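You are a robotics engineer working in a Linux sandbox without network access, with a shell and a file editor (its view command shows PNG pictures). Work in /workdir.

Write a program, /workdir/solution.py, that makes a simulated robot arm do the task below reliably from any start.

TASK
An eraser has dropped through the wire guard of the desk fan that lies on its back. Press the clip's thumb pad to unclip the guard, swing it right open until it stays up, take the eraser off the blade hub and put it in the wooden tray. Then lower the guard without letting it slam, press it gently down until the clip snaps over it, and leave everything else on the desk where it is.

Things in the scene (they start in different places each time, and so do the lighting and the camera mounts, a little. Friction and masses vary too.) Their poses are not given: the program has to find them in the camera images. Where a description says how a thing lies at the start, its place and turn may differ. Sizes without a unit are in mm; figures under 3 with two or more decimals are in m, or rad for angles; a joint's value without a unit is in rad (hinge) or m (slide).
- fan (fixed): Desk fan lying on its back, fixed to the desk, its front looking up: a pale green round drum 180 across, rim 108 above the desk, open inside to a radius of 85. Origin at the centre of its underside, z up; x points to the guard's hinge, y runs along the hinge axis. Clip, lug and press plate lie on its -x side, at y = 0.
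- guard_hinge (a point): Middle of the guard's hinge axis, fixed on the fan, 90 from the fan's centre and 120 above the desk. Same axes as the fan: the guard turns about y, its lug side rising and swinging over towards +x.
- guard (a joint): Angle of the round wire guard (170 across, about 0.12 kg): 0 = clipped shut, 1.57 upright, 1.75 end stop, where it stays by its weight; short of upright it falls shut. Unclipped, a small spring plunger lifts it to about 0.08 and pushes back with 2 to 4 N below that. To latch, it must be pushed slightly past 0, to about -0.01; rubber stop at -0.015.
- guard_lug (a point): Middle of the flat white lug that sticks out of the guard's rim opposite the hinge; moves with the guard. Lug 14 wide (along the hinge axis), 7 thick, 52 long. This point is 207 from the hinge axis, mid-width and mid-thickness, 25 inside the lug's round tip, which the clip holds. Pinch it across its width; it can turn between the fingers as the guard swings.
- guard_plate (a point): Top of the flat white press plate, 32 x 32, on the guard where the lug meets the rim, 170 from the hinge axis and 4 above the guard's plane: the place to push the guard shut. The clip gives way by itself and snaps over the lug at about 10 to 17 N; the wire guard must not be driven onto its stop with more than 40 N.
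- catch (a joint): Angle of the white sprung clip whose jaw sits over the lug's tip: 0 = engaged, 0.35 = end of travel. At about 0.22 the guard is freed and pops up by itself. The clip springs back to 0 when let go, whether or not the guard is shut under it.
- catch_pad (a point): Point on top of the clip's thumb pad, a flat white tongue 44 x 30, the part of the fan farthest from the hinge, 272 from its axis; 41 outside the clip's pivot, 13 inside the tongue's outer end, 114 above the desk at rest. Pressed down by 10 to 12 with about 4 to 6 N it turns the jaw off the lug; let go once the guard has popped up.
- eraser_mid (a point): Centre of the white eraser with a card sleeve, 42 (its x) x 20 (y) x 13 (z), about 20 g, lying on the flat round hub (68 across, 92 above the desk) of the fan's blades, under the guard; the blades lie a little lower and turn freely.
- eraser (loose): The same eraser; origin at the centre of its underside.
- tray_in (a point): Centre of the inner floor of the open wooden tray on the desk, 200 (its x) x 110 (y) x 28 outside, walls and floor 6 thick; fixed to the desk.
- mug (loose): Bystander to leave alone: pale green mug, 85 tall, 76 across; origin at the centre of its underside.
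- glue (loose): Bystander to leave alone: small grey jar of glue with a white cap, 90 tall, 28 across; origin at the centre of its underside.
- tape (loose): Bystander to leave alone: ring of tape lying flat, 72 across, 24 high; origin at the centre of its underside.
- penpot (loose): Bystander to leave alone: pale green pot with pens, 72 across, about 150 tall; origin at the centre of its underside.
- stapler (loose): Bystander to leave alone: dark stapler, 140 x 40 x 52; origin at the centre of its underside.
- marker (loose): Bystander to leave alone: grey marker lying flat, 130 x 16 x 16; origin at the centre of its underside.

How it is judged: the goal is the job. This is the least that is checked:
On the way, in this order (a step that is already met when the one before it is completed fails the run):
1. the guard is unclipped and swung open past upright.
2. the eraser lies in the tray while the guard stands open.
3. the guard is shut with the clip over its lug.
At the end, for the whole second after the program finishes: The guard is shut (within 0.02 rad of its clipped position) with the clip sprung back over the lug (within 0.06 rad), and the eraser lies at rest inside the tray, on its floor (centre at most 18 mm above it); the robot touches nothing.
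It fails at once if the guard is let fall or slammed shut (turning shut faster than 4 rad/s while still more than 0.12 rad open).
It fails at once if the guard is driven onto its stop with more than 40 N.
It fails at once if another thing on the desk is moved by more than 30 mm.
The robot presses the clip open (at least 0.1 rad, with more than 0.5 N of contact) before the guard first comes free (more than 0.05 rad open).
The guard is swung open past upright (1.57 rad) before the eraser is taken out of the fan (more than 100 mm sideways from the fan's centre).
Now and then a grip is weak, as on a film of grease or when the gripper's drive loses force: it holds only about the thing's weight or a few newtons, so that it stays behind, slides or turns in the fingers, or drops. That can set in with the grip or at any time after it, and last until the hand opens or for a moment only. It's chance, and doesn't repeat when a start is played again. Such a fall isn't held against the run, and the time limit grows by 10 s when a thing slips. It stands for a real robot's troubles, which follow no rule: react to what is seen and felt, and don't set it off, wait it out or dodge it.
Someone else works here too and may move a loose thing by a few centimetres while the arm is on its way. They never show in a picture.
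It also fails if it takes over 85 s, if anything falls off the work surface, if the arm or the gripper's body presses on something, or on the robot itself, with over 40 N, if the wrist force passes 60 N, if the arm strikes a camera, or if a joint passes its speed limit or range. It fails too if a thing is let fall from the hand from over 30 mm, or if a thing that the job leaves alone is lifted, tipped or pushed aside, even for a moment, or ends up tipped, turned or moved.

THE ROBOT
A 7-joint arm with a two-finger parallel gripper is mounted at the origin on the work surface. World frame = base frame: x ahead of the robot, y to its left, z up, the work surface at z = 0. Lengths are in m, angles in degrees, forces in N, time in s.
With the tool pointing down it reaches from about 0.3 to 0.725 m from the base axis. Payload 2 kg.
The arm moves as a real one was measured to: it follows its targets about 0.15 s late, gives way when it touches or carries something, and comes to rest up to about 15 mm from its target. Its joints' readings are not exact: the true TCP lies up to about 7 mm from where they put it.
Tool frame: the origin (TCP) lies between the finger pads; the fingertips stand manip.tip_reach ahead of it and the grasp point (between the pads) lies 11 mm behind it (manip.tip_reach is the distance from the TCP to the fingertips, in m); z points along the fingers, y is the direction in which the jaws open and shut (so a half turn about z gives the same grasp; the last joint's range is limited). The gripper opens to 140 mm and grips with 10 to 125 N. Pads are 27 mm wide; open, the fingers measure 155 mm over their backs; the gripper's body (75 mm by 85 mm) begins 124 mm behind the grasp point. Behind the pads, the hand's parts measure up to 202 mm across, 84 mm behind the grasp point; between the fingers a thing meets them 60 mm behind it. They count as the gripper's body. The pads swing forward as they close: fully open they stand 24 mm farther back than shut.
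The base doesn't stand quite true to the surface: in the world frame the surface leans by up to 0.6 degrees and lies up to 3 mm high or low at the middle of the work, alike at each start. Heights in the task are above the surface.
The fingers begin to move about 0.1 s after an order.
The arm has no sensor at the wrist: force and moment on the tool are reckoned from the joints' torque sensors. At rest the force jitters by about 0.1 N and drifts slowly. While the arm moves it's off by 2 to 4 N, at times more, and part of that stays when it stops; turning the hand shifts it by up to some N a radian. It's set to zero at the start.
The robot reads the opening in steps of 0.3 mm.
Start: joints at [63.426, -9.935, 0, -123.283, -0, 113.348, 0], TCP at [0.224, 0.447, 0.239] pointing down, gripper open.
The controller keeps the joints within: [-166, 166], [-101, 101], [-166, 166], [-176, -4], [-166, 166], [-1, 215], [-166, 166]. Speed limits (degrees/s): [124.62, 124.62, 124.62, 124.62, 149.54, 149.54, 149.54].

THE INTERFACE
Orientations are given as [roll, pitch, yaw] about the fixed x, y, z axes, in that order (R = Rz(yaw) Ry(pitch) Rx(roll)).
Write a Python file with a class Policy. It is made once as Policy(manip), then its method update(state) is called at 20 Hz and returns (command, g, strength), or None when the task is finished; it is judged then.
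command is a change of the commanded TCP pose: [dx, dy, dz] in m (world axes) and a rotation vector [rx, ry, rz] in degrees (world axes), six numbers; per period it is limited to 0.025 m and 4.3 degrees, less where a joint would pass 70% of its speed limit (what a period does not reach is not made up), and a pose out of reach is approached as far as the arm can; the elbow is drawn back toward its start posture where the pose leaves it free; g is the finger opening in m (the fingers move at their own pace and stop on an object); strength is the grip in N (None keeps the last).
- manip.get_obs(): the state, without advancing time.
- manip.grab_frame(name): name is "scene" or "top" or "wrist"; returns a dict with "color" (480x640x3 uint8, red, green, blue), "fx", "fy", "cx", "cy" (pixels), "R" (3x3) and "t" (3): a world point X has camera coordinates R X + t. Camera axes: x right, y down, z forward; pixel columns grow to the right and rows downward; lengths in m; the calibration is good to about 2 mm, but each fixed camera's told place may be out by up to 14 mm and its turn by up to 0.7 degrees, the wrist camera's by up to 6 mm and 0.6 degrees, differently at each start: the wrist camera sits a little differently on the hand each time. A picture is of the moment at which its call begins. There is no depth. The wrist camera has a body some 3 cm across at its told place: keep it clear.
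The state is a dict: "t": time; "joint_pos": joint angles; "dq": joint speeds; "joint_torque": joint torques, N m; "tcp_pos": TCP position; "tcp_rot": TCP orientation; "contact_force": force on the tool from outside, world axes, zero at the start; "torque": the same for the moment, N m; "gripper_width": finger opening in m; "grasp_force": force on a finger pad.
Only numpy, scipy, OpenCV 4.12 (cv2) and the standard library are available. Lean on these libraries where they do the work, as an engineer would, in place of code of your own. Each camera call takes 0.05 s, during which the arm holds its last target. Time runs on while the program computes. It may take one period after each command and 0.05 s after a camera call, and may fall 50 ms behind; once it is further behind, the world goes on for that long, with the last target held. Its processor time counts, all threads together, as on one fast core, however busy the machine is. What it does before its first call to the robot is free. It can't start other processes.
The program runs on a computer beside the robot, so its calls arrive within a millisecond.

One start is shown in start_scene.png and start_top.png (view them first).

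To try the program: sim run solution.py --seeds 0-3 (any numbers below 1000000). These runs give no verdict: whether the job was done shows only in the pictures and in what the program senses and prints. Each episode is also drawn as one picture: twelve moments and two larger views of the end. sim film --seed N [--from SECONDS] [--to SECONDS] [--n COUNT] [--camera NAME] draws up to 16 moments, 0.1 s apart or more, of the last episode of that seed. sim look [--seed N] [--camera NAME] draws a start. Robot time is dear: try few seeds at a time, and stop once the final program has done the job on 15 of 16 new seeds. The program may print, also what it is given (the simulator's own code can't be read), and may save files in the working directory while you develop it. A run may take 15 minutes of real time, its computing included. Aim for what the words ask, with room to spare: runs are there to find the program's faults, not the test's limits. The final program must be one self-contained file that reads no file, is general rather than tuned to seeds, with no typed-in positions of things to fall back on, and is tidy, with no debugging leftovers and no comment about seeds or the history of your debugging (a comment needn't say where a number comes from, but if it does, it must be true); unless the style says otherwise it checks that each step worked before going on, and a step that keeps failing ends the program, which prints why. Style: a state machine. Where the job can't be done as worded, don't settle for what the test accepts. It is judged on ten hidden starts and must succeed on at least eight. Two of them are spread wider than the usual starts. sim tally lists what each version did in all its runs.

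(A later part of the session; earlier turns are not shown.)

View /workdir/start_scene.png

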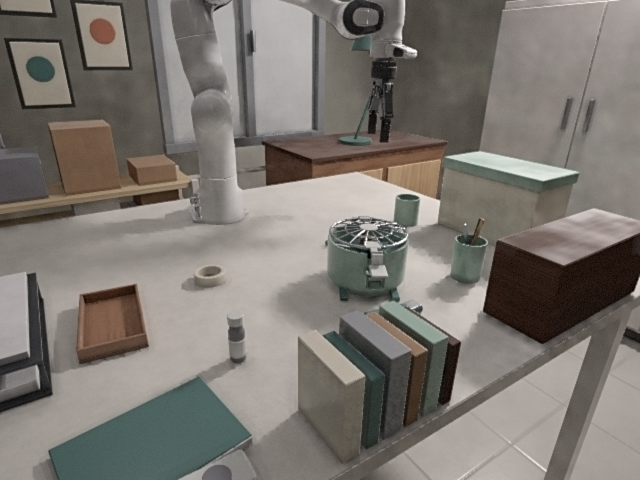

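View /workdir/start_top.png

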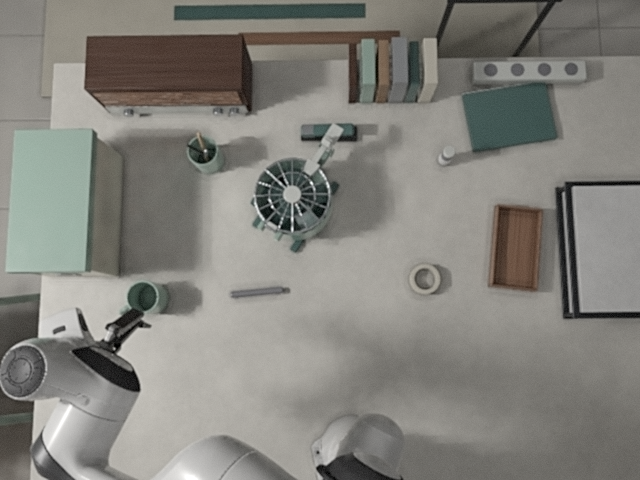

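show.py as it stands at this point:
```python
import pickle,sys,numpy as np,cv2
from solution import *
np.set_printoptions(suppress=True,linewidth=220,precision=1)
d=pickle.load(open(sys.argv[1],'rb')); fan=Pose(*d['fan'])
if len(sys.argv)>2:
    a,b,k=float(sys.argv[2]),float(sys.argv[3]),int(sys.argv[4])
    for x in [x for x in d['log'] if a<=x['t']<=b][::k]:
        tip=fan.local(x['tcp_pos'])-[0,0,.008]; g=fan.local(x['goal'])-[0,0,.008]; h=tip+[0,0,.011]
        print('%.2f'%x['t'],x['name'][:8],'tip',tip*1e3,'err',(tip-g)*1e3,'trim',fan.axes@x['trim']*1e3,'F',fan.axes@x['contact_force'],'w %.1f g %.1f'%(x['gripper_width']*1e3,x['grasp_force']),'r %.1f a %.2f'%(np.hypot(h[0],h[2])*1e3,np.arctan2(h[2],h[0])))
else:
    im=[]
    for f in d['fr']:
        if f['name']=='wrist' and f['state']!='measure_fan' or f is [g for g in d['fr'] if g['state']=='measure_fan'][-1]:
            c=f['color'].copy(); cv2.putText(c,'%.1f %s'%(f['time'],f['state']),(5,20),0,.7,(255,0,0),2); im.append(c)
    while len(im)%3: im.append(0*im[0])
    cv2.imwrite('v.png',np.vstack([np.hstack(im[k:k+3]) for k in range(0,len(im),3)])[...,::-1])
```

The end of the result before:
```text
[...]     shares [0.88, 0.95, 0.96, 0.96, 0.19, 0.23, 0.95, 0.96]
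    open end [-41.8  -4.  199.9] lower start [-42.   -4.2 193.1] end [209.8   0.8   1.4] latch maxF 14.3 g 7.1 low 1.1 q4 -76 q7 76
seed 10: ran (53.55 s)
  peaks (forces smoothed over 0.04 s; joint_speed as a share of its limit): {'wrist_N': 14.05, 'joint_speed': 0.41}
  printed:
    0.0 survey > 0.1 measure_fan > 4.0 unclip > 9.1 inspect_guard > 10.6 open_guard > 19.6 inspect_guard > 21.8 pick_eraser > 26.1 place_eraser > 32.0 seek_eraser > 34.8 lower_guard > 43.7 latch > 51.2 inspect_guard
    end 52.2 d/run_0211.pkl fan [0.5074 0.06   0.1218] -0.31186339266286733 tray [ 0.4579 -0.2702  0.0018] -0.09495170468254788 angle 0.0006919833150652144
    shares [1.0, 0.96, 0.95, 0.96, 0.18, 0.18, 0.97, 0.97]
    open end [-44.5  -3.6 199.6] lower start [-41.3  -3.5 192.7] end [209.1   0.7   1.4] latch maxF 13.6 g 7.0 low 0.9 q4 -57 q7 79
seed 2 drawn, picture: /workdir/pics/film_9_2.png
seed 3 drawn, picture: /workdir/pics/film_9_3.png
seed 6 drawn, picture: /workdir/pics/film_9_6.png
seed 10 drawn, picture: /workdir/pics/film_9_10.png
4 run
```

```bash
cd /workdir; python3 show.py d/run_0387.pkl 23.5 25.3 2; python3 show.py d/run_0387.pkl 29 31.5 2; python3 show.py d/run_0387.pkl 41 45.5 4;  python3 show.py d/run_0387.pkl 46 50 1; python3 show.py d/run_0211.pkl 5 8.5 3; python3 show.py d/run_0173.pkl
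```

View /workdir/v.png

View /workdir/pics/film_9_3.png

```text
23.50 pick_era tip [96.4  1.  -9.2] err [ 0.7  0.1 -2.2] trim [ 5.6 -0.3  1.1] F [ 0.5 -0.1 -0.9] w 42.0 g 0.0 r 96.4 a 0.02
23.60 pick_era tip [96.4  1.  -9.2] err [ 0.7  0.1 -2.2] trim [ 5.4 -0.3  1.7] F [ 0.5 -0.  -0.9] w 42.0 g 0.0 r 96.4 a 0.02
23.70 pick_era tip [96.4  1.  -9.2] err [ 0.7  0.1 -2.2] trim [ 5.2 -0.3  2.4] F [ 0.5  0.1 -0.9] w 42.0 g 0.0 r 96.4 a 0.02
23.80 pick_era tip [96.4  1.  -9.1] err [ 0.8  0.  -2.1] trim [ 4.9 -0.3  3. ] F [ 0.4  0.1 -1. ] w 42.0 g 0.0 r 96.4 a 0.02
23.90 pick_era tip [96.6  0.9 -8.6] err [ 1.  -0.  -0.1] trim [ 4.7 -0.3  3.3] F [ 0.4  0.1 -0.9] w 42.0 g 0.0 r 96.6 a 0.02
24.00 pick_era tip [96.8  0.9 -7.9] err [ 1.2 -0.1  3.6] trim [ 4.3 -0.3  3.3] F [ 0.4  0.2 -0.7] w 42.0 g 0.0 r 96.9 a 0.03
24.10 pick_era tip [96.9  0.8 -7.8] err [ 1.3 -0.1  6.7] trim [ 3.9 -0.3  3.3] F [ 0.4  0.1 -0.9] w 42.0 g 0.0 r 96.9 a 0.03
24.20 pick_era tip [96.5  0.9 -8.1] err [ 0.8 -0.   9.4] trim [ 3.6 -0.2  3.3] F [ 0.4  0.3 -0.4] w 42.0 g 0.0 r 96.5 a 0.03
24.30 pick_era tip [94.9  1.3 -9.9] err [-0.7  0.3 10.6] trim [ 3.7 -0.3  3.3] F [ 0.2  0.8 -0.4] w 42.0 g 0.0 r 94.9 a 0.01
24.40 pick_era tip [ 93.8   1.5 -12.7] err [-1.8  0.5 10.8] trim [ 4.2 -0.4  3.3] F [ 0.1  0.8 -0.4] w 42.0 g 0.0 r 93.8 a -0.02
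24.50 pick_era tip [ 93.5   1.6 -15.8] err [-2.1  0.6 10.7] trim [ 4.8 -0.6  3.3] F [ 0.1  0.4 -0.6] w 42.0 g 0.0 r 93.6 a -0.05
24.60 pick_era tip [ 93.9   1.5 -19. ] err [-1.7  0.6 10.5] trim [ 5.4 -0.8  3.3] F [ 0.   0.3 -0.4] w 42.0 g 0.0 r 94.2 a -0.08
24.70 pick_era tip [ 94.7   1.4 -22. ] err [0. 0. 0.] trim [0. 0. 0.] F [-0.2  0.4 -0.5] w 42.0 g 0.0 r 95.3 a -0.12
24.80 pick_era tip [ 95.3   1.2 -25. ] err [ 0.6 -0.2 -3. ] trim [0. 0. 0.] F [ 0.2  0.2 -1.6] w 42.0 g 0.0 r 96.3 a -0.15
24.90 pick_era tip [ 94.    1.1 -26. ] err [-0.7 -0.2 -3.9] trim [0. 0. 0.] F [-0.2  0.5  1. ] w 19.7 g 3.7 r 95.1 a -0.16
25.00 place_er tip [ 94.2   0.8 -24.8] err [-0.5 -0.5 -3. ] trim [0.1 0.1 0.4] F [-0.4  0.7 -1.3] w 18.7 g 22.5 r 95.2 a -0.15
25.10 place_er tip [ 94.    0.8 -24.6] err [-0.7 -0.5 -6.6] trim [0.3 0.2 1.2] F [-0.3  0.9 -1.4] w 18.7 g 22.5 r 94.9 a -0.14
25.20 place_er tip [ 94.    0.9 -24.3] err [ -0.6  -0.5 -18.9] trim [0.5 0.4 1.9] F [-0.3  1.  -1.9] w 18.7 g 22.5 r 95.0 a -0.14
25.30 place_er tip [ 95.2   0.7 -21.6] err [  0.5  -0.5 -37. ] trim [0.5 0.4 1.9] F [-0.3  0.8 -3.1] w 18.7 g 22.5 r 95.8 a -0.11
29.00 place_er tip [-164.6 -286.7 -105.1] err [ 0.  -1.  -4.1] trim [ 7.  -6.   0.8] F [ 0.1  0.  -1.5] w 18.7 g 22.5 r 189.6 a -2.62
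29.10 place_er tip [-163.5 -288.  -104.2] err [ 1.1 -2.2 -3.2] trim [ 6.8 -5.5  1.8] F [ 0.1 -0.1 -1.5] w 18.7 g 22.5 r 188.2 a -2.62
29.20 place_er tip [-162.7 -288.7 -103.6] err [ 2.  -3.  -2.6] trim [ 6.3 -4.6  2.6] F [ 0.1  0.3 -1.7] w 18.7 g 22.5 r 187.2 a -2.62
29.30 place_er tip [-162.3 -288.7 -103.5] err [ 2.3 -3.  -2.5] trim [ 5.6 -3.7  3.4] F [-0.1  0.4 -1.8] w 18.7 g 22.5 r 186.8 a -2.62
29.40 place_er tip [-162.1 -288.7 -103.3] err [ 2.6 -3.  -2.3] trim [ 4.8 -2.8  4.1] F [-0.   0.3 -1.7] w 18.7 g 22.5 r 186.5 a -2.62
29.50 place_er tip [-161.8 -289.1 -102.6] err [ 2.8 -3.3 -1.6] trim [ 4.  -1.8  4.6] F [ 0.2  0.2 -1.8] w 18.7 g 22.5 r 185.9 a -2.63
29.60 place_er tip [-161.5 -289.5 -101.7] err [ 3.1 -3.8 -0.7] trim [ 3.1 -0.7  4.9] F [ 0.4  0.1 -1.7] w 18.7 g 22.5 r 185.3 a -2.63
29.70 place_er tip [-161.4 -289.8 -101. ] err [ 3.2 -4.1  0. ] trim [2.1 0.5 4.9] F [ 0.7 -0.1 -1.4] w 18.7 g 22.5 r 184.8 a -2.63
29.80 place_er tip [-161.8 -289.2 -100.8] err [ 2.8 -3.5  0.2] trim [1.2 1.6 4.8] F [ 0.5  0.  -1.2] w 18.7 g 22.5 r 185.0 a -2.63
29.90 place_er tip [-162.7 -287.7 -101. ] err [ 2.  -1.9  1. ] trim [0.6 2.3 4.8] F [ 0.6 -0.1 -1. ] w 18.7 g 22.5 r 185.9 a -2.64
30.00 place_er tip [-163.6 -286.  -101.1] err [ 1.1 -0.3  2.9] trim [0.2 2.5 4.8] F [ 0.8 -0.4 -0.8] w 18.7 g 22.5 r 186.8 a -2.64
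30.10 place_er tip [-164.5 -284.4 -101.6] err [0.1 1.3 4.4] trim [0.1 2.2 4.8] F [ 0.6 -0.5 -0.4] w 18.7 g 22.5 r 187.8 a -2.64
30.20 place_er tip [-165.5 -282.8 -102.7] err [-0.9  2.9  5.3] trim [0.3 1.5 4.8] F [ 0.4 -0.4 -0.7] w 18.7 g 22.5 r 189.2 a -2.64
30.30 place_er tip [-166.3 -281.5 -103.7] err [-1.7  4.2  6.3] trim [0.7 0.3 4.8] F [ 0.4 -0.6 -0.9] w 18.7 g 22.5 r 190.4 a -2.63
30.40 place_er tip [-166.8 -280.9 -104.1] err [-2.2  4.8  7.9] trim [ 1.3 -1.1  4.8] F [ 0.5 -0.7 -0.9] w 18.7 g 22.5 r 191.0 a -2.63
30.50 place_er tip [-166.9 -280.9 -104.4] err [-2.2  4.8  9.6] trim [ 2.  -2.6  4.8] F [ 0.4 -0.7 -0.9] w 18.7 g 22.5 r 191.2 a -2.63
30.60 place_er tip [-166.7 -281.4 -105.5] err [-2.1  4.3 10.5] trim [ 2.6 -3.9  4.8] F [ 0.3 -0.5 -0.8] w 18.7 g 22.5 r 191.6 a -2.63
30.70 place_er tip [-166.6 -282.  -107.7] err [-1.9  3.7 10.3] trim [ 3.2 -5.1  4.8] F [ 0.2 -0.4 -0.7] w 18.7 g 22.5 r 192.6 a -2.62
30.80 place_er tip [-166.4 -282.6 -110.3] err [-1.2  2.1  6.5] trim [ 2.3 -3.7  3.2] F [0.2 1.2 3.7] w 18.7 g 23.0 r 193.8 a -2.60
30.90 place_er tip [-165.5 -283.8 -110.3] err [0. 0. 0.] trim [0. 0. 0.] F [0.1 0.2 1.7] w 18.7 g 22.7 r 193.0 a -2.60
31.00 place_er tip [-165.4 -283.8 -110.4] err [ 0.1  0.  -0.1] trim [0. 0. 0.] F [-0.3  0.1  4.5] w 18.7 g 22.9 r 193.0 a -2.60
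31.10 place_er tip [-165.7 -283.4 -110.6] err [-0.2  0.4 -0.4] trim [0. 0. 0.] F [-0.  -0.1  0.1] w 28.6 g 0.0 r 193.3 a -2.60
31.20 place_er tip [-166.7 -281.7 -111.8] err [-1.2  2.1 -1.5] trim [0. 0. 0.] F [ 0.1 -0.3 -0.2] w 42.0 g 0.0 r 194.8 a -2.60
31.30 seek_era tip [-166.9 -281.1 -112.2] err [-1.5  2.7 -2.8] trim [ 0.4 -0.8  0.6] F [-0.  -0.5 -0.4] w 42.0 g 0.0 r 195.2 a -2.60
31.40 seek_era tip [-166.8 -281.  -112.3] err [-1.4  2.8 -7.4] trim [ 0.8 -1.6  1.2] F [ 0.1 -0.5 -0.3] w 42.0 g 0.0 r 195.2 a -2.60
31.50 seek_era tip [-166.7 -281.  -112.1] err [ -1.2   2.8 -17.6] trim [ 1.2 -2.5  1.9] F [ 0.  -0.4 -0.7] w 42.0 g 0.0 r 195.0 a -2.60
41.00 lower_gu tip [152.6  -0.1 127.9] err [-14.   -0.1  18.1] trim [ 2.4 -3.8 -0.5] F [ 1.3 -1.9  2.1] w 13.7 g 12.6 r 206.4 a 0.74
41.20 lower_gu tip [167.    0.3 110.8] err [-11.3   0.3  19.3] trim [ 2.4 -3.8 -0.5] F [ 2.2 -2.3  1.2] w 13.7 g 12.6 r 206.7 a 0.63
41.40 lower_gu tip [179.5   0.7  92.3] err [-8.4  0.7 20.3] trim [ 2.4 -3.8 -0.5] F [ 3.6 -2.1  1. ] w 13.4 g 12.6 r 207.1 a 0.52
41.60 lower_gu tip [190.1   1.   72.6] err [-5.4  1.  21. ] trim [ 2.4 -3.8 -0.5] F [ 3.8 -1.4  0.7] w 13.4 g 12.6 r 207.6 a 0.41
41.80 lower_gu tip [198.4   1.2  52.1] err [-2.4  1.2 21.5] trim [ 2.4 -3.8 -0.5] F [ 2.9 -1.9  0.9] w 13.4 g 12.6 r 208.2 a 0.31
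42.00 lower_gu tip [204.6   1.4  31.2] err [ 0.7  1.4 20.4] trim [ 2.4 -3.8 -0.5] F [ 2.2 -1.8  0.9] w 13.4 g 12.6 r 208.9 a 0.20
42.20 lower_gu tip [208.4   1.5  11.1] err [3.8 1.5 7.4] trim [ 2.4 -3.8 -0.5] F [ 1.9 -2.1 -1.1] w 13.4 g 12.8 r 209.6 a 0.11
42.40 lower_gu tip [209.4   1.5   2.6] err [ 4.8  1.5 -1.1] trim [ 2.3 -3.8  0.1] F [ 2.6 -1.  -1.8] w 13.4 g 12.8 r 209.9 a 0.06
42.60 lower_gu tip [209.4   1.7   2.5] err [ 0.   0.2 -0. ] trim [0. 0. 0.] F [ 1.5 -2.6 -1.3] w 13.4 g 12.8 r 209.9 a 0.06
42.80 lower_gu tip [209.9   3.9   2.4] err [ 0.5  2.4 -0.1] trim [0. 0. 0.] F [-0.1 -1.4 -1.7] w 35.9 g 0.0 r 210.3 a 0.06
43.00 latch tip [210.3   5.6   2.3] err [ 0.9  4.  -5.4] trim [-0.4 -1.9  0.1] F [-0.3 -1.5 -2.3] w 42.0 g 0.0 r 210.7 a 0.06
43.20 latch tip [210.2   2.2   3.6] err [  0.8   0.7 -22.8] trim [-0.6 -3.1  0.5] F [-0.4 -1.3 -2.8] w 42.0 g 0.0 r 210.7 a 0.07
43.40 latch tip [216.6  -1.   21.8] err [ 10.5  -2.5 -20.5] trim [-1.5 -2.8  1.2] F [-0.7 -2.1 -1.6] w 42.0 g 0.0 r 219.0 a 0.15
43.60 latch tip [213.2  -1.1  41.4] err [24.9 -1.9 -2.1] trim [-5.  -1.6  2.6] F [-0.1 -1.  -0.5] w 42.0 g 0.0 r 219.5 a 0.24
43.80 latch tip [195.9  -2.6  43.9] err [24.7 -2.6  0.3] trim [-5.8 -1.3  2.5] F [-0.8 -0.9 -1.3] w 42.0 g 0.0 r 203.4 a 0.27
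44.00 latch tip [172.2  -2.   43.2] err [ 3.  -2.  -0.4] trim [-7.9  0.3  2.9] F [-0.8 -1.2 -1.2] w 42.0 g 0.0 r 180.5 a 0.30
44.20 latch tip [162.    0.3  46.1] err [-7.1  0.3  2.5] trim [-5.2  0.6  2. ] F [-0.8 -0.8 -1.1] w 7.1 g 0.0 r 171.8 a 0.34
44.40 latch tip [161.4   1.2  46. ] err [-7.7  1.2  5.5] trim [-1.2  0.4  0.5] F [-0.4 -0.9 -1.2] w 0.0 g 0.0 r 171.2 a 0.34
44.60 latch tip [163.    1.8  43.5] err [-6.1  1.8 14.3] trim [ 2.5 -0.3 -1.1] F [-0.7 -0.6 -0.5] w 0.0 g 0.0 r 171.9 a 0.32
44.80 latch tip [166.4   1.4  29.6] err [-2.7  1.4  6.1] trim [ 4.9 -1.3 -2.3] F [ 0.4 -0.8 -1.2] w 0.0 g 0.0 r 171.3 a 0.24
45.00 latch tip [169.3   0.6  19.3] err [ 0.2  0.6 -4.2] trim [ 5.3 -1.8 -0.7] F [-0.9 -0.8 -1.8] w 0.0 g 0.0 r 172.0 a 0.18
45.20 latch tip [170.3  -0.1  19.9] err [ 1.1 -0.1 -3.7] trim [ 4.8 -1.9  1.7] F [-1.1 -1.  -1.4] w 0.0 g 0.0 r 173.0 a 0.18
45.40 latch tip [171.7  -0.8  21.5] err [ 2.5 -0.8 -2.1] trim [ 3.6 -1.6  3.3] F [-0.8 -0.6 -1.6] w 0.0 g 0.0 r 174.7 a 0.19
46.00 latch tip [172.6  -1.   24.6] err [ 3.4 -1.   1. ] trim [-2.2  0.1  3. ] F [-0.5 -0.5 -1.9] w 0.0 g 0.0 r 176.2 a 0.20
46.05 latch tip [172.4  -0.9  24.5] err [ 3.3 -0.9  1.7] trim [-2.7  0.2  3. ] F [-0.5 -0.5 -1.9] w 0.0 g 0.0 r 176.0 a 0.20
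46.10 latch tip [172.1  -0.8  24.3] err [ 2.9 -0.8  2.2] trim [-3.1  0.3  3. ] F [-0.7 -0.6 -1.9] w 0.0 g 0.0 r 175.6 a 0.20
46.15 latch tip [171.5  -0.7  24. ] err [ 2.4 -0.7  2.7] trim [-3.5  0.4  3. ] F [-0.9 -0.6 -1.9] w 0.0 g 0.0 r 175.0 a 0.20
46.20 latch tip [170.8  -0.5  23.7] err [ 1.7 -0.5  3.1] trim [-3.7  0.5  3. ] F [-0.6 -0.7 -1.7] w 0.0 g 0.0 r 174.3 a 0.20
46.25 latch tip [169.9  -0.3  23.2] err [ 0.8 -0.3  3.4] trim [-3.8  0.6  3. ] F [-0.7 -0.7 -1.6] w 0.0 g 0.0 r 173.3 a 0.20
46.30 latch tip [169.   -0.1  22.6] err [-0.2 -0.1  3.5] trim [-3.8  0.6  3. ] F [-0.5 -0.7 -1.7] w 0.0 g 0.0 r 172.3 a 0.20
46.35 latch tip [168.    0.2  21.9] err [-1.1  0.2  3.6] trim [-3.6  0.5  3. ] F [-0.6 -0.5 -1.7] w 0.0 g 0.0 r 171.2 a 0.19
46.40 latch tip [167.2   0.4  21.2] err [-1.9  0.4  3.6] trim [-3.3  0.5  3. ] F [-0.2 -0.8 -1.6] w 0.0 g 0.0 r 170.3 a 0.19
46.45 latch tip [166.5   0.6  20.5] err [-2.6  0.6  3.7] trim [-2.9  0.4  3. ] F [-0.2 -1.2 -1.5] w 0.0 g 0.0 r 169.5 a 0.19
46.50 latch tip [165.9   0.8  19.9] err [-3.3  0.8  3.8] trim [-2.5  0.3  3. ] F [-0.  -1.3 -1.6] w 0.0 g 0.0 r 168.7 a 0.18
46.55 latch tip [165.4   0.9  19.4] err [-3.8  0.9  4.1] trim [-1.9  0.1  3. ] F [-0.2 -1.2 -1.7] w 0.0 g 0.0 r 168.1 a 0.18
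46.60 latch tip [165.   1.  19.] err [-4.1  1.   4.4] trim [-1.3 -0.   3. ] F [-0.1 -1.3 -1.7] w 0.0 g 0.0 r 167.7 a 0.18
46.65 latch tip [164.8   1.   18.7] err [-4.3  1.   4.9] trim [-0.6 -0.2  3. ] F [-0.3 -1.4 -1.4] w 0.0 g 0.0 r 167.5 a 0.18
46.70 latch tip [164.8   1.   18.4] err [-4.3  1.   5.4] trim [ 0.  -0.3  3. ] F [-0.3 -1.4 -0.9] w 0.0 g 0.1 r 167.5 a 0.18
46.75 latch tip [164.9   1.   18.3] err [-4.3  1.   6. ] trim [ 0.7 -0.5  3. ] F [-0.9 -1.2  0.3] w -0.0 g 0.8 r 167.5 a 0.18
46.80 latch tip [164.9   1.   18.3] err [-4.3  1.   6.7] trim [ 1.3 -0.6  3. ] F [-0.9 -1.2  0. ] w -0.0 g 0.8 r 167.5 a 0.18
46.85 latch tip [164.9   1.   18.3] err [-4.3  1.   7.5] trim [ 1.9 -0.7  3. ] F [-0.9 -1.3  0.2] w -0.0 g 0.8 r 167.5 a 0.18
46.90 latch tip [164.9   1.   18.3] err [-4.3  1.   8.2] trim [ 2.6 -0.9  3. ] F [-1.1 -1.3  0.6] w -0.0 g 1.0 r 167.5 a 0.18
46.95 latch tip [164.9   1.   18.2] err [-4.2  1.   8.9] trim [ 2.6 -0.9  3. ] F [-1.3 -1.2  1. ] w -0.0 g 1.2 r 167.5 a 0.18
47.00 latch tip [164.9   1.   18.2] err [-4.2  1.   9.6] trim [ 2.6 -0.9  3. ] F [-1.5 -0.9  1.9] w -0.0 g 1.6 r 167.5 a 0.18
47.05 latch tip [164.9   1.   18.1] err [-4.2  1.  10.3] trim [ 2.6 -0.9  3. ] F [-1.7 -1.   2.3] w -0.0 g 1.8 r 167.4 a 0.17
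47.10 latch tip [164.9   1.   17.9] err [-4.2  1.  10.8] trim [ 2.6 -0.9  3. ] F [-1.7 -0.9  2.3] w -0.0 g 1.8 r 167.4 a 0.17
47.15 latch tip [164.9   1.   17.6] err [-4.2  1.  11.2] trim [ 2.6 -0.9  3. ] F [-1.8 -1.1  2.4] w -0.0 g 1.9 r 167.4 a 0.17
47.20 latch tip [165.    1.   17.1] err [-4.1  1.  11.5] trim [ 2.6 -0.9  3. ] F [-1.8 -1.1  2.6] w -0.0 g 2.0 r 167.4 a 0.17
47.25 latch tip [165.1   1.   16.4] err [-4.1  1.  11.6] trim [ 2.6 -0.9  3. ] F [-2.  -1.   2.9] w -0.0 g 2.2 r 167.3 a 0.16
47.30 latch tip [165.1   1.   15.8] err [-4.   1.  11.7] trim [ 2.6 -0.9  3. ] F [-2.3 -1.2  3.1] w -0.0 g 2.3 r 167.3 a 0.16
47.35 latch tip [165.2   1.   15.1] err [-4.   1.  11.8] trim [ 2.6 -0.9  3. ] F [-2.4 -1.1  3.2] w -0.0 g 2.5 r 167.2 a 0.16
47.40 latch tip [165.2   1.   14.6] err [-3.9  1.  12. ] trim [ 2.6 -0.9  3. ] F [-2.6 -1.   3.6] w -0.0 g 2.6 r 167.2 a 0.15
47.45 latch tip [165.2   1.   14.1] err [-3.9  1.  12.2] trim [ 2.6 -0.9  3. ] F [-2.4 -1.   3.9] w -0.0 g 2.7 r 167.1 a 0.15
47.50 latch tip [165.3   1.   13.6] err [-3.9  1.  12.5] trim [ 2.6 -0.9  3. ] F [-2.6 -1.   4. ] w -0.0 g 2.8 r 167.1 a 0.15
47.55 latch tip [165.3   1.   13.2] err [-3.8  1.  12.9] trim [ 2.6 -0.9  3. ] F [-2.6 -0.9  4.4] w -0.0 g 2.9 r 167.1 a 0.15
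47.60 latch tip [165.3   1.   12.8] err [-3.8  1.  13.2] trim [ 2.6 -0.9  3. ] F [-2.7 -1.   4.6] w -0.0 g 3.1 r 167.0 a 0.14
47.65 latch tip [165.3   1.   12.3] err [-3.8  1.  13.5] trim [ 2.6 -0.9  3. ] F [-3.  -1.1  5. ] w -0.0 g 3.2 r 167.0 a 0.14
47.70 latch tip [165.4   1.   11.9] err [-3.8  1.  13.8] trim [ 2.6 -0.9  3. ] F [-2.8 -1.2  5.4] w -0.0 g 3.3 r 166.9 a 0.14
47.75 latch tip [165.4   1.   11.5] err [-3.8  1.  14.1] trim [ 2.6 -0.9  3. ] F [-2.9 -1.1  5.7] w -0.0 g 3.5 r 166.9 a 0.14
47.80 latch tip [165.4   1.   11. ] err [-3.7  1.  14.5] trim [ 2.6 -0.9  3. ] F [-3.  -1.2  5.9] w -0.0 g 3.7 r 166.9 a 0.13
47.85 latch tip [165.4   1.   10.6] err [-3.7  1.  14.8] trim [ 2.6 -0.9  3. ] F [-2.7 -1.1  6.3] w -0.0 g 3.8 r 166.8 a 0.13
47.90 latch tip [165.4   1.   10.2] err [-3.7  1.  15.1] trim [ 2.6 -0.9  3. ] F [-2.6 -0.9  6.5] w -0.0 g 3.7 r 166.8 a 0.13
47.95 latch tip [165.4   1.    9.6] err [-0.7  0.2  3.1] trim [ 0.5 -0.2  0.6] F [-2.3 -0.8  5.4] w -0.0 g 3.2 r 166.7 a 0.12
48.00 latch tip [165.5   1.    8.6] err [-0.7  0.2  2.8] trim [ 0.5 -0.2  0.6] F [-1.8 -1.1  3.5] w -0.0 g 2.2 r 166.6 a 0.12
48.05 latch tip [165.6   1.    7. ] err [-0.6  0.2  1.9] trim [ 0.5 -0.2  0.6] F [-0.8 -1.5 -0. ] w -0.0 g 0.9 r 166.6 a 0.11
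48.10 latch tip [165.6   1.1   5.8] err [-0.6  0.3  1.5] trim [ 0.5 -0.2  0.6] F [-0.5 -1.5 -0.9] w -0.0 g 0.8 r 166.5 a 0.10
48.15 latch tip [165.6   1.1   5.7] err [-0.6  0.3  2.1] trim [ 0.5 -0.2  0.6] F [-0.8 -1.5 -1. ] w -0.0 g 0.4 r 166.4 a 0.10
48.20 latch tip [165.6   1.1   5.7] err [-0.6  0.3  2.9] trim [ 0.5 -0.2  0.6] F [-0.5 -1.5 -0.8] w -0.0 g 0.4 r 166.4 a 0.10
48.25 latch tip [165.6   1.1   5.6] err [-0.6  0.3  3.6] trim [ 0.5 -0.2  0.6] F [-0.7 -1.5 -0.2] w -0.0 g 0.7 r 166.4 a 0.10
48.30 latch tip [165.6   1.1   5.5] err [-0.6  0.3  4.2] trim [ 0.5 -0.2  0.6] F [-0.4 -1.5 -0.3] w -0.0 g 0.6 r 166.4 a 0.10
48.35 latch tip [165.6   1.1   5.2] err [-0.6  0.3  4.6] trim [ 0.5 -0.2  0.6] F [-0.2 -1.3 -0.6] w -0.0 g 0.4 r 166.3 a 0.10
48.40 latch tip [165.3   1.2   4.5] err [-0.9  0.4  4.7] trim [ 0.5 -0.2  0.6] F [-0.2 -1.3 -0.9] w -0.0 g 0.0 r 166.0 a 0.09
48.45 latch tip [164.7   1.3   3.5] err [-1.5  0.5  4.5] trim [ 0.5 -0.2  0.6] F [ 0.7 -1.2  0.4] w 0.0 g 1.3 r 165.3 a 0.09
48.50 latch tip [164.8   1.3   3.1] err [-1.4  0.5  4.8] trim [ 0.5 -0.2  0.6] F [-0.4 -0.9  1.3] w -0.0 g 1.4 r 165.4 a 0.09
48.55 latch tip [164.8   1.3   3.1] err [-1.4  0.5  5.5] trim [ 0.5 -0.2  0.6] F [-0.6 -0.8  1.7] w -0.0 g 1.5 r 165.4 a 0.09
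48.60 latch tip [164.8   1.3   3. ] err [-1.4  0.5  6.1] trim [ 0.5 -0.2  0.6] F [-0.6 -0.7  1.9] w -0.0 g 1.5 r 165.3 a 0.08
48.65 latch tip [164.7   1.3   2.8] err [-1.4  0.5  6.7] trim [ 0.5 -0.2  0.6] F [-0.6 -0.7  2. ] w -0.0 g 1.5 r 165.3 a 0.08
48.70 latch tip [164.7   1.3   2.4] err [-1.4  0.5  7.1] trim [ 0.5 -0.2  0.6] F [-0.6 -0.8  2. ] w -0.0 g 1.5 r 165.3 a 0.08
48.75 latch tip [164.7   1.3   1.9] err [-1.4  0.5  7.4] trim [ 0.5 -0.2  0.6] F [-0.6 -0.8  2.1] w -0.0 g 1.6 r 165.2 a 0.08
48.80 latch tip [164.7   1.3   1.4] err [-1.4  0.5  7.6] trim [ 0.5 -0.2  0.6] F [-0.3 -0.8  2.2] w -0.0 g 1.6 r 165.2 a 0.08
48.85 latch tip [164.7   1.3   0.9] err [-1.5  0.5  7.8] trim [ 0.5 -0.2  0.6] F [-0.6 -0.7  4.2] w -0.0 g 3.0 r 165.2 a 0.07
48.90 latch tip [164.7   1.3   0.8] err [-1.4  0.5  8.4] trim [ 0.5 -0.2  0.6] F [-1.8 -0.2  6.3] w -0.0 g 3.7 r 165.2 a 0.07
48.95 latch tip [164.8   1.3   0.8] err [-1.4  0.5  9.2] trim [ 0.5 -0.2  0.6] F [-1.9 -0.4  6.2] w -0.0 g 3.6 r 165.2 a 0.07
49.00 latch tip [164.7   1.3   0.8] err [-1.4  0.5  9.9] trim [ 0.5 -0.2  0.6] F [-1.8 -0.4  6.3] w -0.0 g 3.6 r 165.2 a 0.07
49.05 latch tip [164.7   1.3   0.7] err [-1.5  0.5 10.7] trim [ 0.5 -0.2  0.6] F [-1.4 -0.4  6.8] w -0.0 g 3.9 r 165.1 a 0.07
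49.10 latch tip [164.7   1.3   0.7] err [-1.5  0.5 11.4] trim [ 0.5 -0.2  0.6] F [-1.5 -0.6  7.2] w -0.0 g 4.1 r 165.1 a 0.07
49.15 latch tip [164.7   1.3   0.7] err [-1.5  0.5 12.1] trim [ 0.5 -0.2  0.6] F [-1.5 -0.5  8.1] w -0.0 g 4.6 r 165.1 a 0.07
49.20 latch tip [164.7   1.3   0.7] err [-1.5  0.5 12.8] trim [ 0.5 -0.2  0.6] F [-1.8 -0.5  8.8] w -0.0 g 4.9 r 165.1 a 0.07
49.25 latch tip [164.7   1.3   0.6] err [-1.5  0.5 13.5] trim [ 0.5 -0.2  0.6] F [-1.9 -0.5  9.6] w -0.0 g 5.3 r 165.1 a 0.07
49.30 latch tip [164.7   1.3   0.6] err [-1.5  0.5 14.3] trim [ 0.5 -0.2  0.6] F [-2.1 -0.4 10.4] w -0.0 g 5.7 r 165.1 a 0.07
49.35 latch tip [164.6   1.3   0.6] err [-1.5  0.5 14.2] trim [ 0.5 -0.2  0.6] F [-2.3 -0.4 11. ] w -0.0 g 6.1 r 165.0 a 0.07
49.40 latch tip [164.6   1.3   0.5] err [-1.5  0.5 14.2] trim [ 0.5 -0.2  0.6] F [-2.4 -0.3 12. ] w -0.0 g 6.4 r 165.0 a 0.07
49.45 latch tip [164.6   1.3   0.5] err [-1.5  0.5 14.2] trim [ 0.5 -0.2  0.6] F [-2.5 -0.3 12.5] w -0.0 g 6.7 r 165.0 a 0.07
49.50 latch tip [164.6   1.3   0.5] err [-1.6  0.5 14. ] trim [ 0.5 -0.2  0.6] F [-2.6 -0.3 12.6] w -0.0 g 6.7 r 165.0 a 0.07
49.55 latch tip [164.6   1.3   0.5] err [-1.6  0.5 13.4] trim [ 0.5 -0.2  0.6] F [-2.5 -0.2 12.4] w -0.0 g 6.7 r 165.0 a 0.07
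49.60 latch tip [164.6   1.3   0.5] err [-1.5  0.5 11.8] trim [ 0.5 -0.2  0.6] F [-2.6 -0.2 12.5] w -0.0 g 6.7 r 165.0 a 0.07
49.65 latch tip [164.6   1.3   0.5] err [-1.5  0.5  9. ] trim [ 0.5 -0.2  0.6] F [-2.4 -0.3 12.6] w -0.0 g 6.7 r 165.0 a 0.07
49.70 latch tip [164.6   1.3   0.5] err [-1.5  0.5  4.7] trim [ 0.5 -0.2  0.6] F [-2.6 -0.2 12.5] w -0.0 g 6.7 r 165.0 a 0.07
49.75 latch tip [164.6   1.3   0.6] err [-1.5  0.5 -0.8] trim [ 0.5 -0.2  0.6] F [-2.1 -0.3 10.6] w -0.0 g 5.8 r 165.1 a 0.07
49.80 latch tip [164.7   1.3   0.7] err [-1.5  0.5 -7.2] trim [ 0.5 -0.2  0.6] F [-1.8 -0.4  7.8] w -0.0 g 4.4 r 165.1 a 0.07
49.85 latch tip [164.8   1.3   0.9] err [ -1.4   0.5 -14.1] trim [ 0.5 -0.2  0.6] F [-1.3 -0.6  4. ] w -0.0 g 2.5 r 165.2 a 0.07
49.90 latch tip [164.9   1.3   1.3] err [ -1.3   0.5 -20.7] trim [ 0.5 -0.2  0.6] F [-1.6 -0.7  1.5] w -0.0 g 1.6 r 165.3 a 0.07
49.95 latch tip [165.3   1.1   2.4] err [ -0.9   0.3 -26.1] trim [ 0.5 -0.2  0.6] F [-2.4 -0.2  0.3] w -0.0 g 1.4 r 165.8 a 0.08
50.00 latch tip [166.4   0.8   5.2] err [  0.2  -0.  -28.8] trim [ 0.5 -0.2  0.6] F [-0.7 -0.8 -3.3] w -0.0 g 0.0 r 167.2 a 0.10
5.00 unclip tip [249.1  -2.   49.2] err [-30.5  -2.1   3.9] trim [-2.3 -1.7  2.4] F [ 1.   2.5 -0.7] w 0.0 g 0.0 r 256.3 a 0.24
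5.15 unclip tip [268.8  -1.5  46.5] err [-13.   -1.5   1.5] trim [ 0.4 -1.3  1.9] F [ 1.2  1.7 -0. ] w 0.0 g 0.0 r 274.9 a 0.21
5.30 unclip tip [280.7  -0.2  44.8] err [-1.1 -0.2  3.9] trim [ 1.9 -1.   1.9] F [ 1.3  1.9 -0.6] w 0.0 g 0.0 r 286.2 a 0.20
5.45 unclip tip [284.6   1.1  43.4] err [ 2.8  1.1 13.6] trim [ 1.1 -1.3  2.1] F [1.5 2.7 0.5] w 0.0 g 0.0 r 289.8 a 0.19
5.60 unclip tip [283.4   0.5  35.6] err [ 1.5  0.5 17.3] trim [ 0.1 -1.7  1.5] F [0.7 2.6 0.9] w 0.0 g 0.0 r 287.2 a 0.16
5.75 unclip tip [280.3  -1.   23.3] err [-1.5 -1.  16.1] trim [ 0.2 -1.5  0.7] F [0.5 1.6 0.5] w 0.0 g 0.0 r 282.4 a 0.12
5.90 unclip tip [278.4  -1.9  10.6] err [-3.4 -1.9  7.5] trim [ 1.6 -0.7  0.6] F [ 0.9  2.7 -0.6] w 0.0 g 0.0 r 279.2 a 0.08
6.05 unclip tip [279.   -1.3   2.5] err [-2.9 -1.3 -0.6] trim [3.1 0.  0.9] F [ 1.7  2.8 -1.1] w 0.0 g 0.0 r 279.3 a 0.05
6.20 unclip tip [279.6  -0.5   1.8] err [-2.2 -0.5 -1.3] trim [4.1 0.4 1.4] F [ 1.5  2.6 -0.6] w 0.0 g 0.0 r 279.9 a 0.05
6.35 unclip tip [279.8  -0.3   1.9] err [-2.  -0.3 -1.1] trim [5.1 0.5 2. ] F [ 1.2  2.7 -0.6] w 0.0 g 0.0 r 280.1 a 0.05
6.50 unclip tip [280.7  -0.1   3. ] err [-1.1 -0.1 -0. ] trim [5.7 0.6 2.2] F [ 1.1  2.7 -0.2] w 0.0 g 0.0 r 281.1 a 0.05
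6.65 unclip tip [281.5   0.1   4. ] err [-0.3  0.1  2.2] trim [6.  0.6 2. ] F [ 1.3  2.6 -0.3] w 0.0 g 0.0 r 281.9 a 0.05
6.80 unclip tip [281.6   0.1   4. ] err [-0.2  0.1  5.9] trim [6.1 0.5 2. ] F [ 1.4  2.6 -0.1] w 0.0 g 0.0 r 282.0 a 0.05
6.95 unclip tip [281.   -0.1   1.6] err [-0.8 -0.1  7.4] trim [6.3 0.5 2. ] F [1.3 2.7 0.1] w 0.0 g 0.0 r 281.3 a 0.04
7.10 unclip tip [280.9  -0.3  -2.7] err [-0.9 -0.3  6.7] trim [6.8 0.7 2. ] F [ 1.4  2.4 -0.4] w 0.0 g 0.0 r 281.0 a 0.03
7.25 unclip tip [281.9  -0.3  -6.1] err [-0.3 -0.3  7.1] trim [6.9 0.8 2. ] F [1.3 2.4 2.4] w 0.0 g 1.4 r 281.9 a 0.02
7.40 unclip tip [282.1  -0.3  -6.5] err [-1.3 -0.3 10.4] trim [6.9 0.8 2. ] F [1.2 2.4 3.4] w 0.0 g 1.5 r 282.1 a 0.02
7.55 unclip tip [283.7  -0.3  -9.2] err [-0.8 -0.3 11.5] trim [6.9 0.8 2. ] F [1.4 2.1 3.9] w 0.0 g 1.8 r 283.7 a 0.01
7.70 unclip tip [286.1  -0.2 -13.7] err [ 0.5 -0.2 10.7] trim [6.9 0.8 2. ] F [2.5 2.1 2.4] w 0.0 g 1.3 r 286.1 a -0.01
7.85 unclip tip [287.6  -0.2 -17.5] err [ 0.9 -0.2 10.7] trim [6.9 0.8 2. ] F [2.4 2.2 3.6] w 0.0 g 2.1 r 287.7 a -0.02
8.00 unclip tip [288.4  -0.2 -20. ] err [ 1.7 -0.2  8.2] trim [6.9 0.8 2. ] F [2.1 2.  4.2] w 0.0 g 2.1 r 288.5 a -0.03
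8.15 unclip tip [288.9  -0.1 -20.6] err [ 2.2 -0.1  7.4] trim [6.9 0.8 2. ] F [-0.5  1.5  6.3] w 0.0 g 2.8 r 289.0 a -0.03
8.30 unclip tip [288.9  -0.1 -20.6] err [ 2.2 -0.1  2.7] trim [6.9 0.8 2. ] F [-0.6  1.5  6.4] w 0.0 g 2.6 r 289.0 a -0.03
8.45 unclip tip [289.2   0.1 -20.1] err [  2.5   0.1 -12. ] trim [6.9 0.8 2. ] F [-0.6  1.6  2.9] w -0.0 g 1.3 r 289.4 a -0.03
```

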